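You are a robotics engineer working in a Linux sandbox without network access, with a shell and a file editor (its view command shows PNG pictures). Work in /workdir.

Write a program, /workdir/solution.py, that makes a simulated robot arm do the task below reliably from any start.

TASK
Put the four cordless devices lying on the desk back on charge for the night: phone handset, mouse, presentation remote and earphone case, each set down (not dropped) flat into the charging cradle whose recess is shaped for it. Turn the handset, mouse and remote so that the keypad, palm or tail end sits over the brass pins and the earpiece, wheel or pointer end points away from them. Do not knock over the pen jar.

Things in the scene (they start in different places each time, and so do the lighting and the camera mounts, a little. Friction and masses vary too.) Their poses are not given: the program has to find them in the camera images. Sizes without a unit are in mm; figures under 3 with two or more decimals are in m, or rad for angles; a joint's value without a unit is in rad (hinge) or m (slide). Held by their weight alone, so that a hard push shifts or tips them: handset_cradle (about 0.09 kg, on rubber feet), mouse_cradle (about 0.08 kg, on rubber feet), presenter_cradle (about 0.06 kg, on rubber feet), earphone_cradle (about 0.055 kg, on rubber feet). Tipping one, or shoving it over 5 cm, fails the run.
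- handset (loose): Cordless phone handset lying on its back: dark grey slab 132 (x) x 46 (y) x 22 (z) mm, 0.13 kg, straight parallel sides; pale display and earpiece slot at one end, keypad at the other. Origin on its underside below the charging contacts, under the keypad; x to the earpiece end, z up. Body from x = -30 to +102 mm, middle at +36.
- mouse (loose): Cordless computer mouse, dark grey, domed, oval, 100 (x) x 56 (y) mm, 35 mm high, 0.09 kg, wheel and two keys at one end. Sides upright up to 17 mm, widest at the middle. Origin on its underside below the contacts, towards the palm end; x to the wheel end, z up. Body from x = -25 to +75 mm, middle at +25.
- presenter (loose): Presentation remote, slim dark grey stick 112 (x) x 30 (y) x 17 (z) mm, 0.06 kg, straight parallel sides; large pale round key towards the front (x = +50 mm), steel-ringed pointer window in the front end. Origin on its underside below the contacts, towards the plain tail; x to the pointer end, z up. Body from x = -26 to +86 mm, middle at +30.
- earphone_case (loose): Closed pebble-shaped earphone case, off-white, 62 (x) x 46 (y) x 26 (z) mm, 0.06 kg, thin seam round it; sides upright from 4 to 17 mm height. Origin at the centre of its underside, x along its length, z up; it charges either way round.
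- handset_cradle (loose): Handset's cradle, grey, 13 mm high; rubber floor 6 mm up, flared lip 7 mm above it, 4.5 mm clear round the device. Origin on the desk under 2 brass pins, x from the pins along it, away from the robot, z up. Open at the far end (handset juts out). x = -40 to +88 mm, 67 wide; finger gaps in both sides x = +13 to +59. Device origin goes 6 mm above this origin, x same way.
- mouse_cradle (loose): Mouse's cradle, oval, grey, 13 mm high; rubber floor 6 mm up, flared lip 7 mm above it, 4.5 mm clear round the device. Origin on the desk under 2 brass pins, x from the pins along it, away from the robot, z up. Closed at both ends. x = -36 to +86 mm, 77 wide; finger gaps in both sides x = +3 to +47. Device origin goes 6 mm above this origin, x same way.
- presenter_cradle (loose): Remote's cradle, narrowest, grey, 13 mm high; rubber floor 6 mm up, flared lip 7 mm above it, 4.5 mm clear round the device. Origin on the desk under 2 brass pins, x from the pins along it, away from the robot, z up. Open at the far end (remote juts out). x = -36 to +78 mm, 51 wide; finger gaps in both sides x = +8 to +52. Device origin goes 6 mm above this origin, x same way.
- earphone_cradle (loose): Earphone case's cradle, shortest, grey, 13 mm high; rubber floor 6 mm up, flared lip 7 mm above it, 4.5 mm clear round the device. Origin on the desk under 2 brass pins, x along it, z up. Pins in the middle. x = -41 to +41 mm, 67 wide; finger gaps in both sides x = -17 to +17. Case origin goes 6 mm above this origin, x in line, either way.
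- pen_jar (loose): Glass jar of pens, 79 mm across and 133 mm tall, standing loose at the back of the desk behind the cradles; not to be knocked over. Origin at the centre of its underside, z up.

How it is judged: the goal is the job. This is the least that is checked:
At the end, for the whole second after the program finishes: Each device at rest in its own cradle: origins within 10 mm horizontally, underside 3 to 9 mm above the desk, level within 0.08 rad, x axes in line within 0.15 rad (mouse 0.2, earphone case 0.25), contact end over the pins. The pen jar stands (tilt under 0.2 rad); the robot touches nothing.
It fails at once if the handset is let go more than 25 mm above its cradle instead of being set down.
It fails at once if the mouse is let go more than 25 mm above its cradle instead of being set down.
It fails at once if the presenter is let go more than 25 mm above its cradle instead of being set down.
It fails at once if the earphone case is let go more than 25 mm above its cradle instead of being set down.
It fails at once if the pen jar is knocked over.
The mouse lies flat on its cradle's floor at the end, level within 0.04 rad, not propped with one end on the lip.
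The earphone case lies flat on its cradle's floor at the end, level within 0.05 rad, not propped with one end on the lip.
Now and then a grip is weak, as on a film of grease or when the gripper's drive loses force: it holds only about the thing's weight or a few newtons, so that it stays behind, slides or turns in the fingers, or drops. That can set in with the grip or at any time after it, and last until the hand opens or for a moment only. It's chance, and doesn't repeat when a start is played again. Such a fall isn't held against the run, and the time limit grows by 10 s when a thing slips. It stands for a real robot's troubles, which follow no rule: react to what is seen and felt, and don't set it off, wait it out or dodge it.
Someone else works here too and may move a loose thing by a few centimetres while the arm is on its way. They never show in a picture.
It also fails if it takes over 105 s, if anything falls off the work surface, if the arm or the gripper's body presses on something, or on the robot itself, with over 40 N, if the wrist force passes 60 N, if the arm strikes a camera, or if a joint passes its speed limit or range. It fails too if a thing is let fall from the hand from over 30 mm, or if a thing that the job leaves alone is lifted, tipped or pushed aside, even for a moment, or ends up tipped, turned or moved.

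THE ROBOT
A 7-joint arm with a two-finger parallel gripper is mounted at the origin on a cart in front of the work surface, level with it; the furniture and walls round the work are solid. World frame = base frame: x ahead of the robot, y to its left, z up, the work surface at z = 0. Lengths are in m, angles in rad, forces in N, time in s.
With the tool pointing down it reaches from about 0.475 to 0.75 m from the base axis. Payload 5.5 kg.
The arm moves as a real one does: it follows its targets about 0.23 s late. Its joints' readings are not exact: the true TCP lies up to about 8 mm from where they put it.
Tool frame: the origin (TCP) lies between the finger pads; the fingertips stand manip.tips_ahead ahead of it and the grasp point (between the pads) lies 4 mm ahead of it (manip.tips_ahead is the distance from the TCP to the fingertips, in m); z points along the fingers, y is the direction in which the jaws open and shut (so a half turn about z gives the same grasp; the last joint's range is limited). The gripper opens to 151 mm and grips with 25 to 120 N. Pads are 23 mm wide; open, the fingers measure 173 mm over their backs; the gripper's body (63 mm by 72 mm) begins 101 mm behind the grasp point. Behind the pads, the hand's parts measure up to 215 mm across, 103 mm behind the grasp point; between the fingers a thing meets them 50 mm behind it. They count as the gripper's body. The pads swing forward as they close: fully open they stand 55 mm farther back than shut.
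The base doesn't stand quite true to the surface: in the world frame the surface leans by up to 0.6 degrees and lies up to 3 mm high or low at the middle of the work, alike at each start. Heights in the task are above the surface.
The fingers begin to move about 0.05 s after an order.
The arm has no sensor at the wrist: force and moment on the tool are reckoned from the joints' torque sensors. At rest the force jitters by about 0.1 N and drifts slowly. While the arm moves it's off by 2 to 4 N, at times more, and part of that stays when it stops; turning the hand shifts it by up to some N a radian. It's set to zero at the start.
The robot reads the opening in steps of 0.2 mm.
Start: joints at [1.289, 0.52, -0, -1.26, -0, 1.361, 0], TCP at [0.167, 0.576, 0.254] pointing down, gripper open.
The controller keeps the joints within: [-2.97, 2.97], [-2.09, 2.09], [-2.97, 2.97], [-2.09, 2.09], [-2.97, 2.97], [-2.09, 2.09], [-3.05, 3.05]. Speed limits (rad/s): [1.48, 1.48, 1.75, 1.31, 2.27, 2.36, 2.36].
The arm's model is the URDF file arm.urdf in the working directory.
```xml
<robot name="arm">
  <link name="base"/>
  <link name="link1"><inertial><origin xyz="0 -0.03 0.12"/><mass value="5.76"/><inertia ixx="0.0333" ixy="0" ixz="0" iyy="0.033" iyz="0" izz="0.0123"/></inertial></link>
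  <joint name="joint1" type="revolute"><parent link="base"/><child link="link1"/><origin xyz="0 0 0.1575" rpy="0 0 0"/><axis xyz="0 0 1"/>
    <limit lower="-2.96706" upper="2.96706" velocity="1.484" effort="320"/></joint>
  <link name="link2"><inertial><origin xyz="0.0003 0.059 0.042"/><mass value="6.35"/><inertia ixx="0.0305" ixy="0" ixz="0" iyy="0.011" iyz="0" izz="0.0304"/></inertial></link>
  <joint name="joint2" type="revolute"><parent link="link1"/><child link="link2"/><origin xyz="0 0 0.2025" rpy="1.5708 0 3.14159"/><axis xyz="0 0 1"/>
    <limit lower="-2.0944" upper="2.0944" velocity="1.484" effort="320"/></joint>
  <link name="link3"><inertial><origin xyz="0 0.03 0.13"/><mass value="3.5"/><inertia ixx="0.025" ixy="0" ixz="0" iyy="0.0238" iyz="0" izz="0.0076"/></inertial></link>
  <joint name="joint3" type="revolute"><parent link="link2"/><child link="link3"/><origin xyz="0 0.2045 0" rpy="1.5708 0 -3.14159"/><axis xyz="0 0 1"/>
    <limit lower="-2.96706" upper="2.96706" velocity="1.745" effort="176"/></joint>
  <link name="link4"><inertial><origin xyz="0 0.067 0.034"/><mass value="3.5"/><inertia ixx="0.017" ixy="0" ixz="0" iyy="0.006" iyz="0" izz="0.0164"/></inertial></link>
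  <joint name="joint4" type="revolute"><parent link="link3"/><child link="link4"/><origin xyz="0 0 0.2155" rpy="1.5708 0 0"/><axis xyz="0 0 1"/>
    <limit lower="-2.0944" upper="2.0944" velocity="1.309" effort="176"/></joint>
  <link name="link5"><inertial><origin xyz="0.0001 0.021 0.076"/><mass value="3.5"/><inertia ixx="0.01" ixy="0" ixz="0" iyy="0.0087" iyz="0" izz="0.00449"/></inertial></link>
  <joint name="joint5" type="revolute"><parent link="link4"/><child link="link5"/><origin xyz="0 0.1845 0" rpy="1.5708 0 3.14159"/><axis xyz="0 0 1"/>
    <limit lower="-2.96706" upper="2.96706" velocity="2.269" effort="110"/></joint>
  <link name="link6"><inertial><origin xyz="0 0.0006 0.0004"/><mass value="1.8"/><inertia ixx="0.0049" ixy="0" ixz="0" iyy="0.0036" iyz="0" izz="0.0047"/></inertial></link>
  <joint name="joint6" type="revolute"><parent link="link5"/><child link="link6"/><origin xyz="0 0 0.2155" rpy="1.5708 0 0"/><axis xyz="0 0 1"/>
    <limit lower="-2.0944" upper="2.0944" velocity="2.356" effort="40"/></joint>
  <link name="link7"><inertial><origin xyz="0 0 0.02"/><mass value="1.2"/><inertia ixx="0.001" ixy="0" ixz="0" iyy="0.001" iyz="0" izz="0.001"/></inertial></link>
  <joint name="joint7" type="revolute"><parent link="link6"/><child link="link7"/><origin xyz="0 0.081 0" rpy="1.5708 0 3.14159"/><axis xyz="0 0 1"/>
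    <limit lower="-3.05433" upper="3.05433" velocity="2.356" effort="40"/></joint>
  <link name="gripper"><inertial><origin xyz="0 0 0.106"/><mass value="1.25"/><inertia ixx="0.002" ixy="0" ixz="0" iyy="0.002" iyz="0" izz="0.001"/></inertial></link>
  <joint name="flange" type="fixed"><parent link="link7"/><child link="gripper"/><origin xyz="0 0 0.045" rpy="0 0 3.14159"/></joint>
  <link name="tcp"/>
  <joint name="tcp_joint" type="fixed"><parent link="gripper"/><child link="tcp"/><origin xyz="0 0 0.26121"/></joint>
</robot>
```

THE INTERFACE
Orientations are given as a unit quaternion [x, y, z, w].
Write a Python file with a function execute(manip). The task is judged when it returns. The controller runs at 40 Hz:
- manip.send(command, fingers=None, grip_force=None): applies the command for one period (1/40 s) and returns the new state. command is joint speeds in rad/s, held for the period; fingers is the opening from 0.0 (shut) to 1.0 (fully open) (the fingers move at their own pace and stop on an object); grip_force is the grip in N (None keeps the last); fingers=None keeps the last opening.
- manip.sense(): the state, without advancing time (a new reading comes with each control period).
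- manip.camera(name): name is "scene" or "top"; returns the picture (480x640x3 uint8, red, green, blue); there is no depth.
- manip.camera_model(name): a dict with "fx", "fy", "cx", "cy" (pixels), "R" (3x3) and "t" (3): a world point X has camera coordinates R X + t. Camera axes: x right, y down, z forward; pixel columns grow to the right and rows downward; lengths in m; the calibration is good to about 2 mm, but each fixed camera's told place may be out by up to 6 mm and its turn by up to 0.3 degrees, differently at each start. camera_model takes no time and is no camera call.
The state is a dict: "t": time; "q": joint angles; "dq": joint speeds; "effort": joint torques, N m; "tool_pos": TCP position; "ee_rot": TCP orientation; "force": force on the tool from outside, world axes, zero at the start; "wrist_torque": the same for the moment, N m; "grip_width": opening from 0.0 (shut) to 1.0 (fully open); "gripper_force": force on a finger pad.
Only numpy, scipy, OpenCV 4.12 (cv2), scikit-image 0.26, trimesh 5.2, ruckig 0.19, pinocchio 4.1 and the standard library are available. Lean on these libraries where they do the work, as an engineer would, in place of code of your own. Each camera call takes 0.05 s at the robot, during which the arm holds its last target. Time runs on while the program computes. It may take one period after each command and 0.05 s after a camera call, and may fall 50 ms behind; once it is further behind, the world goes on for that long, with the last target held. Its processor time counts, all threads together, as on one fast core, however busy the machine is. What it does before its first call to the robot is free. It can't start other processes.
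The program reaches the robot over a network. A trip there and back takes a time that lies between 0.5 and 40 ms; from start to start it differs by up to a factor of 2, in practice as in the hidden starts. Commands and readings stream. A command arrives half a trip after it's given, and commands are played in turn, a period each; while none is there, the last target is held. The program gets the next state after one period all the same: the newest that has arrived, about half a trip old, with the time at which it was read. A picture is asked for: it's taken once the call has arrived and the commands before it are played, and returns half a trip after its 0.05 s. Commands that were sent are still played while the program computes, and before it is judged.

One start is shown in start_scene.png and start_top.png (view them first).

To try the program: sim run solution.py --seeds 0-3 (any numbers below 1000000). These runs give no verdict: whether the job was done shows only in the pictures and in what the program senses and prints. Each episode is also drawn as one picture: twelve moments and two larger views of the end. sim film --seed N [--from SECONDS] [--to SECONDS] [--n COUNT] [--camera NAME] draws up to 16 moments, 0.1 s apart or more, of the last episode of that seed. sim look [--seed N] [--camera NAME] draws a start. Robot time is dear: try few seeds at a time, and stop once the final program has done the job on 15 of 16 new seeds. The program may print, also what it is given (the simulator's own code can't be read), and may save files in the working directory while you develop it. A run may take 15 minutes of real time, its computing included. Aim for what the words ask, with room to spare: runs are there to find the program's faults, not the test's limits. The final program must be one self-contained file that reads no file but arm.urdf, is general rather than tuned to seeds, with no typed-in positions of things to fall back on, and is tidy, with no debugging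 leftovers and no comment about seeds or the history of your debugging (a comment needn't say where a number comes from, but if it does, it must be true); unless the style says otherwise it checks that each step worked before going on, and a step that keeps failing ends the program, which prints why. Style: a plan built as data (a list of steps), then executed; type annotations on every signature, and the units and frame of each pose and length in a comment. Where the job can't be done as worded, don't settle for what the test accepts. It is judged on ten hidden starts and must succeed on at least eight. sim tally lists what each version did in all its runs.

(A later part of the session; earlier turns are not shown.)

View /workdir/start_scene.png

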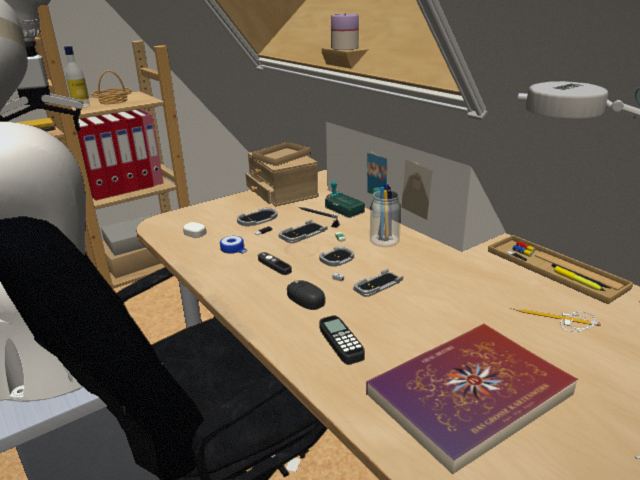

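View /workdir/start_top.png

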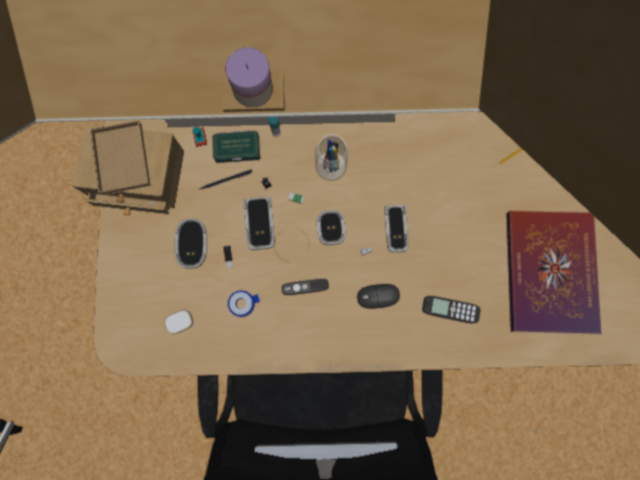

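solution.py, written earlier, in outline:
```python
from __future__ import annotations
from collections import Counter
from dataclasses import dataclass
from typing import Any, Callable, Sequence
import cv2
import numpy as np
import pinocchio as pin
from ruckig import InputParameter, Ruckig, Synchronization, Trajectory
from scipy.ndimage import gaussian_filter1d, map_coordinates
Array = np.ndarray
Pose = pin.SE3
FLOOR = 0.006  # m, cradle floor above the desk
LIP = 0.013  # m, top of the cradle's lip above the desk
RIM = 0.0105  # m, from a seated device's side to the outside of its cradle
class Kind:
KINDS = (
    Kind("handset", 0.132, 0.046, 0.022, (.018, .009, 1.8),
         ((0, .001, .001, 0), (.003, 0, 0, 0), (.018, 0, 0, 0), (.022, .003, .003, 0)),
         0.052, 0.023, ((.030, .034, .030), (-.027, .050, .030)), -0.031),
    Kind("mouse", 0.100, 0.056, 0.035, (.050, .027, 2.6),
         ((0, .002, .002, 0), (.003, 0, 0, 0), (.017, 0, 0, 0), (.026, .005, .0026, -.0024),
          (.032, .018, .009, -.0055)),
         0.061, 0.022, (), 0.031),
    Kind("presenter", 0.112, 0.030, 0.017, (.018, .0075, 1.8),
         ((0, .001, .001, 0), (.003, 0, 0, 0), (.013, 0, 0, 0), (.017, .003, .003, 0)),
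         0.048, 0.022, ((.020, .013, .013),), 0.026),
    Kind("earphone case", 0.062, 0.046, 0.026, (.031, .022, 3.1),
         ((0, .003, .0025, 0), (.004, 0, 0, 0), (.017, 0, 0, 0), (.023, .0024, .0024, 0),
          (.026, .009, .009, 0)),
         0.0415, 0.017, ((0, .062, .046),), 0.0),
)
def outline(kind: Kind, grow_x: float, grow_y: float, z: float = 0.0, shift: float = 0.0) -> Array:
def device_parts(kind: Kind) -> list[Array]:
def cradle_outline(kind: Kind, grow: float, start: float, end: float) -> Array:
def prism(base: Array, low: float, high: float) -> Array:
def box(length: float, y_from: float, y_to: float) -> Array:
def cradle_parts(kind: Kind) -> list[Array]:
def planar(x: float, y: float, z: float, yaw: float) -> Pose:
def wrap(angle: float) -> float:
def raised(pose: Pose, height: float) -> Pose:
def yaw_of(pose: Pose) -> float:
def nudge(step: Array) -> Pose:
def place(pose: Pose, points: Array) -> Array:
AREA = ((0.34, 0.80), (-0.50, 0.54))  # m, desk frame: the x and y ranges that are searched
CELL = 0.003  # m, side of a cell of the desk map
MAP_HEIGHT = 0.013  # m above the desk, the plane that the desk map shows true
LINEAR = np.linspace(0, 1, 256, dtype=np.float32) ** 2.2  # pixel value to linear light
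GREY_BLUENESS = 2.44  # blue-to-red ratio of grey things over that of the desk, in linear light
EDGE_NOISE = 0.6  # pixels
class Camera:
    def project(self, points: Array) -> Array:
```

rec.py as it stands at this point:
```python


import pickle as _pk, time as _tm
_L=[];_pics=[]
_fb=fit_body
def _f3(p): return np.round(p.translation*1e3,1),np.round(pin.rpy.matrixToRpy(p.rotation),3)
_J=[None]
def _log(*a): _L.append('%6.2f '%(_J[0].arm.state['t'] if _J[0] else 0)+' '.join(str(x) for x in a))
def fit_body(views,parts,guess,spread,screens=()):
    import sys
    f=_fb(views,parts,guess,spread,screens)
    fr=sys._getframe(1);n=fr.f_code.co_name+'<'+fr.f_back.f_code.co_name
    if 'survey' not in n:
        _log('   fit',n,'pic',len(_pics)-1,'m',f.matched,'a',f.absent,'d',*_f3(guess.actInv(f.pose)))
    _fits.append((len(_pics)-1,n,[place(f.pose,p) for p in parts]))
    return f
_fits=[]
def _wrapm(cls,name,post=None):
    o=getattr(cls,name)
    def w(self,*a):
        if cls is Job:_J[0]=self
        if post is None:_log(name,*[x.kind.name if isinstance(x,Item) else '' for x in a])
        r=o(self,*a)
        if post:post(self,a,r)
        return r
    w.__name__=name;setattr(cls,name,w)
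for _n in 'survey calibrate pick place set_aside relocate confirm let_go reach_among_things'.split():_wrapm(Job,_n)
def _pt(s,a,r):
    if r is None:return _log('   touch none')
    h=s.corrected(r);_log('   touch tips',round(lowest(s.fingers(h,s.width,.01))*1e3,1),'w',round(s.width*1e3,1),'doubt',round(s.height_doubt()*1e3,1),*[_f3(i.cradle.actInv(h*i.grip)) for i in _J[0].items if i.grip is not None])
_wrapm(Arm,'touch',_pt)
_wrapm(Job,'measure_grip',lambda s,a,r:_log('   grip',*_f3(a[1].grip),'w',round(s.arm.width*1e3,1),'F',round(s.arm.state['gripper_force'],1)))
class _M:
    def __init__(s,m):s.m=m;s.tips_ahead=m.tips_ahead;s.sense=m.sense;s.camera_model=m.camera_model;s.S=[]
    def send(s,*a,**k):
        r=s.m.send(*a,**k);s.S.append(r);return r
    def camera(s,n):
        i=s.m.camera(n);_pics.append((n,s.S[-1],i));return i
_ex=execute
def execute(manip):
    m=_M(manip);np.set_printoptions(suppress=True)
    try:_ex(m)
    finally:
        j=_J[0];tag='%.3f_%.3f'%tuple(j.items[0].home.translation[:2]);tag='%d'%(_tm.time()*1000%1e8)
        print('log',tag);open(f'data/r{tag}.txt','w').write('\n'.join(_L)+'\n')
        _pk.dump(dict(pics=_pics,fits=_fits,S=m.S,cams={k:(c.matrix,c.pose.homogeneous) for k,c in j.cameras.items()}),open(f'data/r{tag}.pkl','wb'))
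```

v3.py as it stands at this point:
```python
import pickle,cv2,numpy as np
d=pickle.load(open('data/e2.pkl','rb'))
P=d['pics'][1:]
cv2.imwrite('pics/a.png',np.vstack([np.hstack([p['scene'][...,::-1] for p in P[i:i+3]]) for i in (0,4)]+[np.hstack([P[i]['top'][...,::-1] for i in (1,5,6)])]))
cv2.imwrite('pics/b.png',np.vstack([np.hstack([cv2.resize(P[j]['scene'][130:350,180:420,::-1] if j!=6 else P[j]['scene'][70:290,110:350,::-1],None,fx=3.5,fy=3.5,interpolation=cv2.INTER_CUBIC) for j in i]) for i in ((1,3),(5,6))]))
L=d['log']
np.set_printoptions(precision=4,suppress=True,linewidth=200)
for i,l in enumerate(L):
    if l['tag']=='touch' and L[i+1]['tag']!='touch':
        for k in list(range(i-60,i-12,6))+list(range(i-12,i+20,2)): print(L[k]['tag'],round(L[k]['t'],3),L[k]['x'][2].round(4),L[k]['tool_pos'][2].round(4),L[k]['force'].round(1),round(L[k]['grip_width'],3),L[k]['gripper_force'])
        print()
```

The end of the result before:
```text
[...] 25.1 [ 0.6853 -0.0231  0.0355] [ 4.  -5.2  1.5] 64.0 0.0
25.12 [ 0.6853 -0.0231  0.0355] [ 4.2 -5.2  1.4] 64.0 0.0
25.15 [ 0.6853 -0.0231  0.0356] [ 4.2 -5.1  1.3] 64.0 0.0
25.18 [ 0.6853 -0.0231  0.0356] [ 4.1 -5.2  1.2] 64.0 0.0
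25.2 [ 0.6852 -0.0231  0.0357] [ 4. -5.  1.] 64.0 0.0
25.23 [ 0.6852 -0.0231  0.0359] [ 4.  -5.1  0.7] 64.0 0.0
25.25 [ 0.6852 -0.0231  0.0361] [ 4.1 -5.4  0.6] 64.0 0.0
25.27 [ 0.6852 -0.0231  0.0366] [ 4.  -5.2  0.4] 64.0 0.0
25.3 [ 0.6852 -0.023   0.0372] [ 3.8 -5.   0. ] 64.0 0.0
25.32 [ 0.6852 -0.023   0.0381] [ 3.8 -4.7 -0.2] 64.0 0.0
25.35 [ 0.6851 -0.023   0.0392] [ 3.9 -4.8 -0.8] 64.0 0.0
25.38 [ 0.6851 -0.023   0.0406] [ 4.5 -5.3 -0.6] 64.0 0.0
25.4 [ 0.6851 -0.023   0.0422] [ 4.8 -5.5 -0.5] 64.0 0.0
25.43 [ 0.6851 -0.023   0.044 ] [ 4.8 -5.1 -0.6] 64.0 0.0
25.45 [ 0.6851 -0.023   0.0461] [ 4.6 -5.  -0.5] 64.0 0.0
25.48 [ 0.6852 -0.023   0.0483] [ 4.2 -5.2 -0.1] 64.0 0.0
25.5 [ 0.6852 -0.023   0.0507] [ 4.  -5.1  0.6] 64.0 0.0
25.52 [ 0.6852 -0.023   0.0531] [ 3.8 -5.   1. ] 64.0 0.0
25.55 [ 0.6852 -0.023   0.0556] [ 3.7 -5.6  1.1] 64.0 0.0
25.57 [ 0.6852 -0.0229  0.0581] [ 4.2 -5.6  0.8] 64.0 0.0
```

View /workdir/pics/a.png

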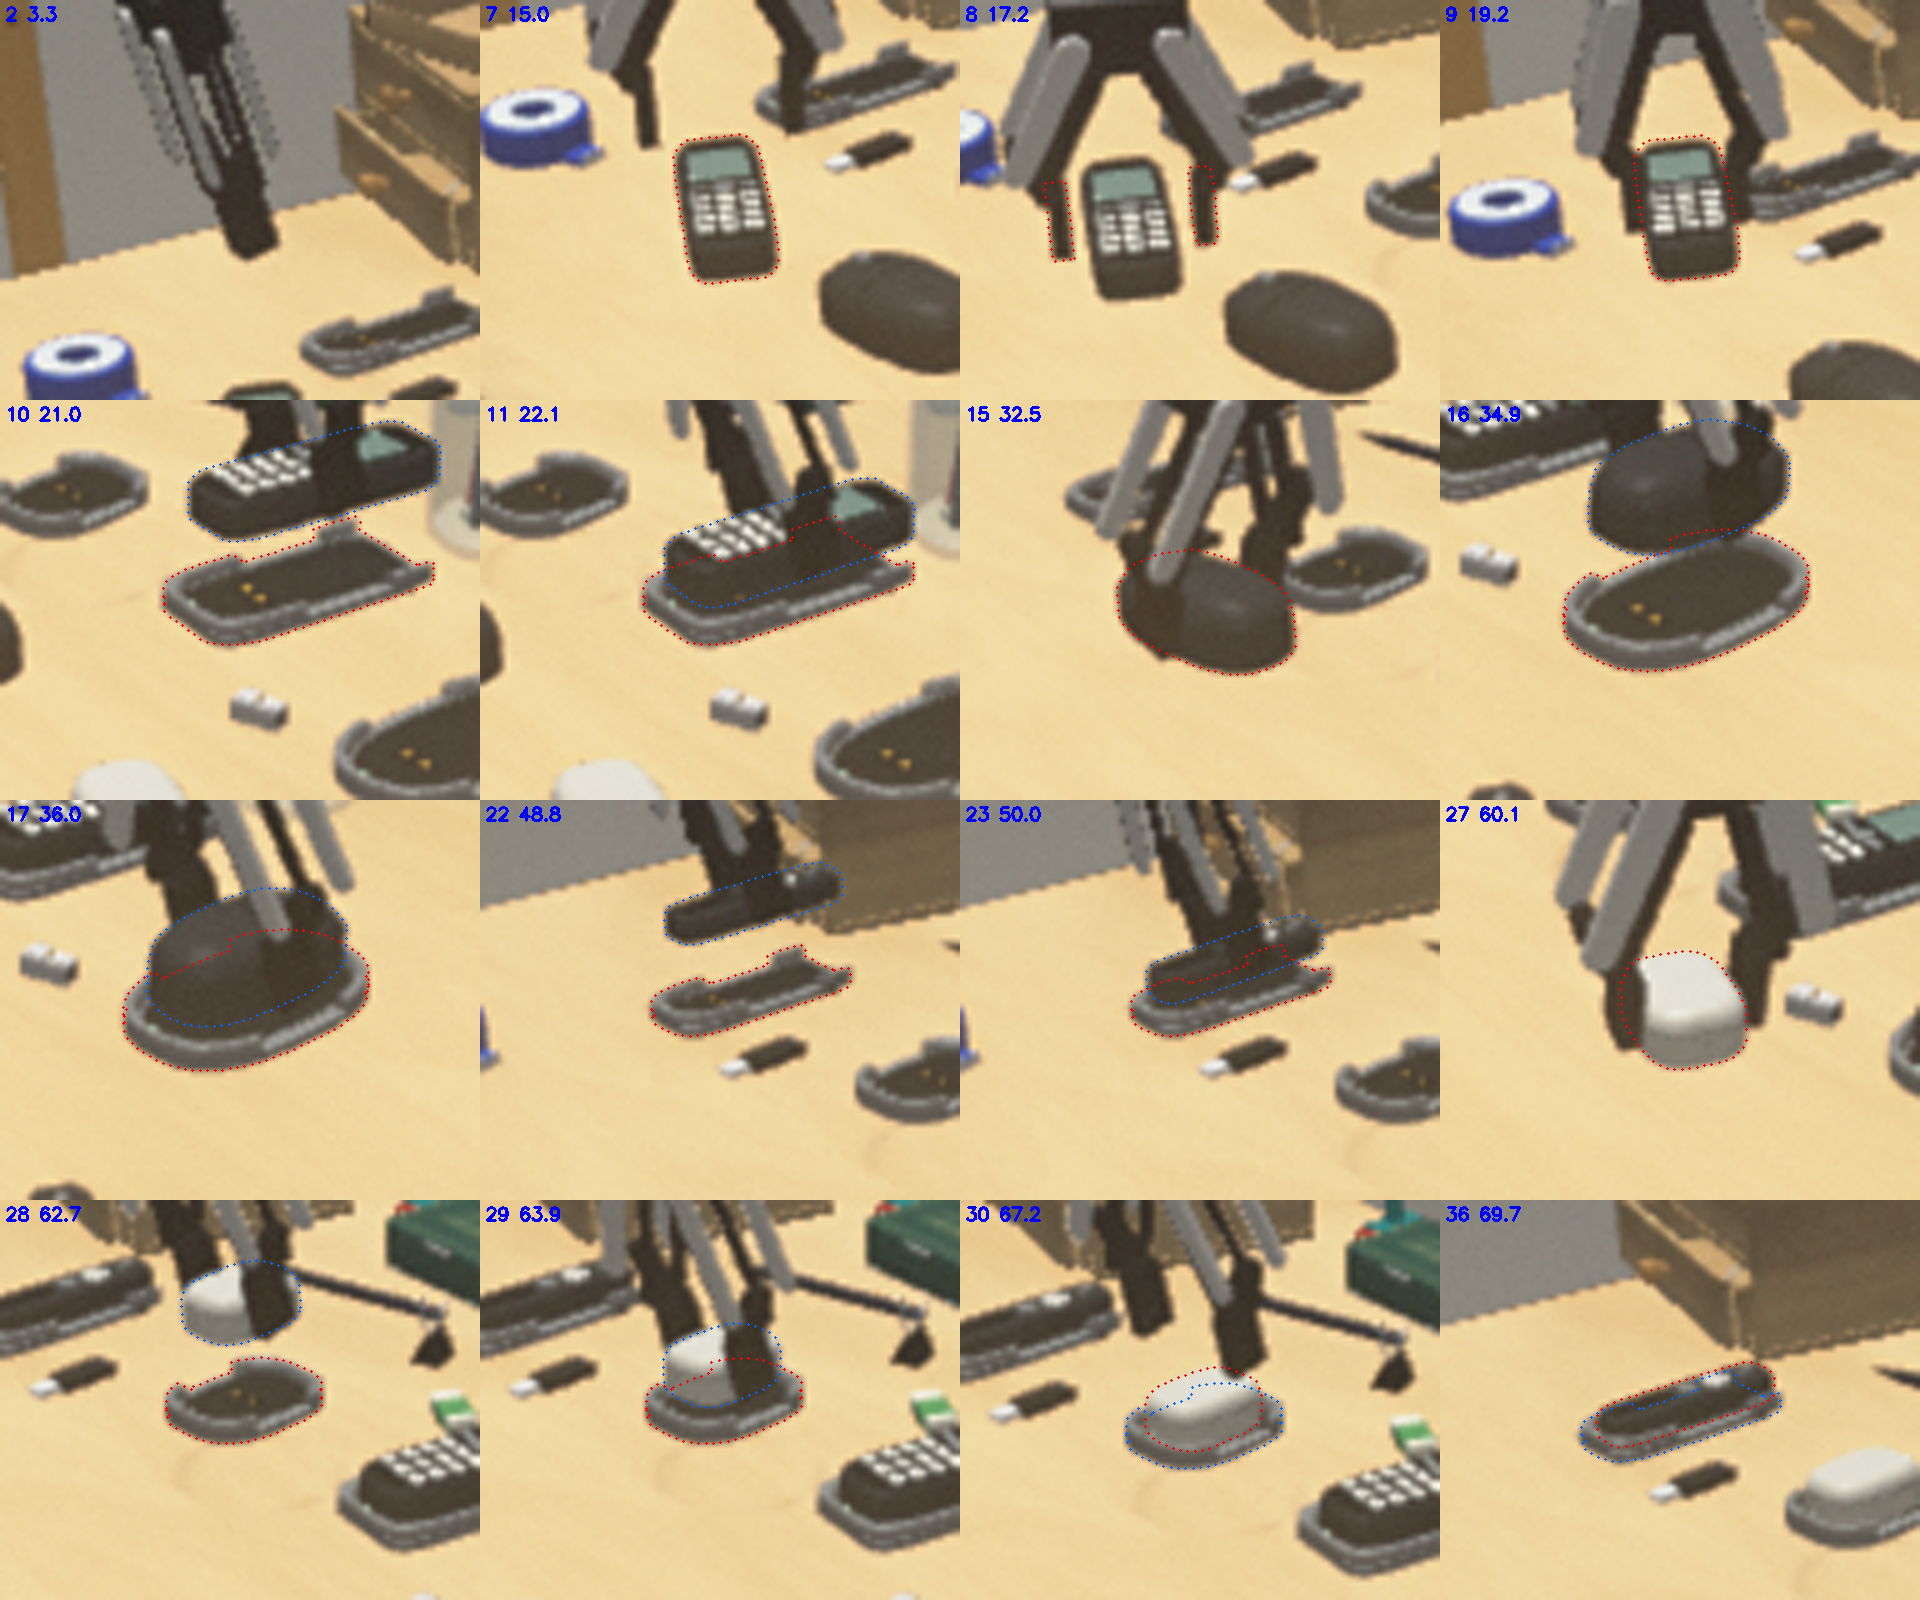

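```bash
cd /workdir; cat > fin.py <<'E'
import sys,pickle
from solution import *
rows=[]
for tag in sys.argv[1:]:
    d=pickle.load(open(f'data/r{tag}.pkl','rb'));C={k:Camera(m,Pose(h)) for k,(m,h) in d['cams'].items()}
    im=[p[2] for p in d['pics'] if p[0]=='top'][-1];sc=d['pics'][-1][2];r=[]
    for k in KINDS:
        cp=cradle_parts(k)
        for f in d['fits'][::-1]:
            if len(f[2])==len(cp) and f[2][0].shape==cp[0].shape:
                A=np.c_[cp[0],np.ones(len(cp[0]))];X,res,*_=np.linalg.lstsq(A,f[2][0],rcond=None)
                if res.sum()<1e-10 and abs(np.linalg.det(X[:3])-1)<1e-4 and np.allclose(X[:3]@X[:3].T,np.eye(3),atol=1e-4):break
        P=Pose(X[:3].T.copy(),X[3].copy())
        g=np.stack(np.meshgrid(np.linspace(.05,-.05,200),np.linspace(.085,-.085,340)),-1)[...,::-1].reshape(-1,2)
        u=C['top'].project(place(P,np.c_[g,np.full(len(g),.006+k.height*.8)])).reshape(340,200,2).astype(np.float32)
        z=cv2.remap(im,u,None,cv2.INTER_CUBIC)[...,::-1];z=cv2.convertScaleAbs(z,alpha=1.4)
        for p in outline(k,0,0): cv2.circle(z,(int(99.5-p[1]*1990),int(169.5-p[0]*1994)),1,(0,0,255),-1)
        cv2.line(z,(100,0),(100,340),(0,255,0));r.append(z)
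        u=C['scene'].project(P.translation[None]+[0,0,.015])[0].astype(int)-[38,32]
        r.append(cv2.resize(sc[u[1]:u[1]+64,u[0]:u[0]+76,::-1],(280,236),interpolation=cv2.INTER_CUBIC));r[-1]=np.pad(r[-1],((52,52),(0,0),(0,0)))
    cv2.putText(r[0],tag,(2,14),0,.5,(255,0,0));rows.append(np.hstack(r))
cv2.imwrite('pics/a.png',np.vstack(rows))
E
python3 fin.py 23183104 23174360
```

View /workdir/pics/a.png

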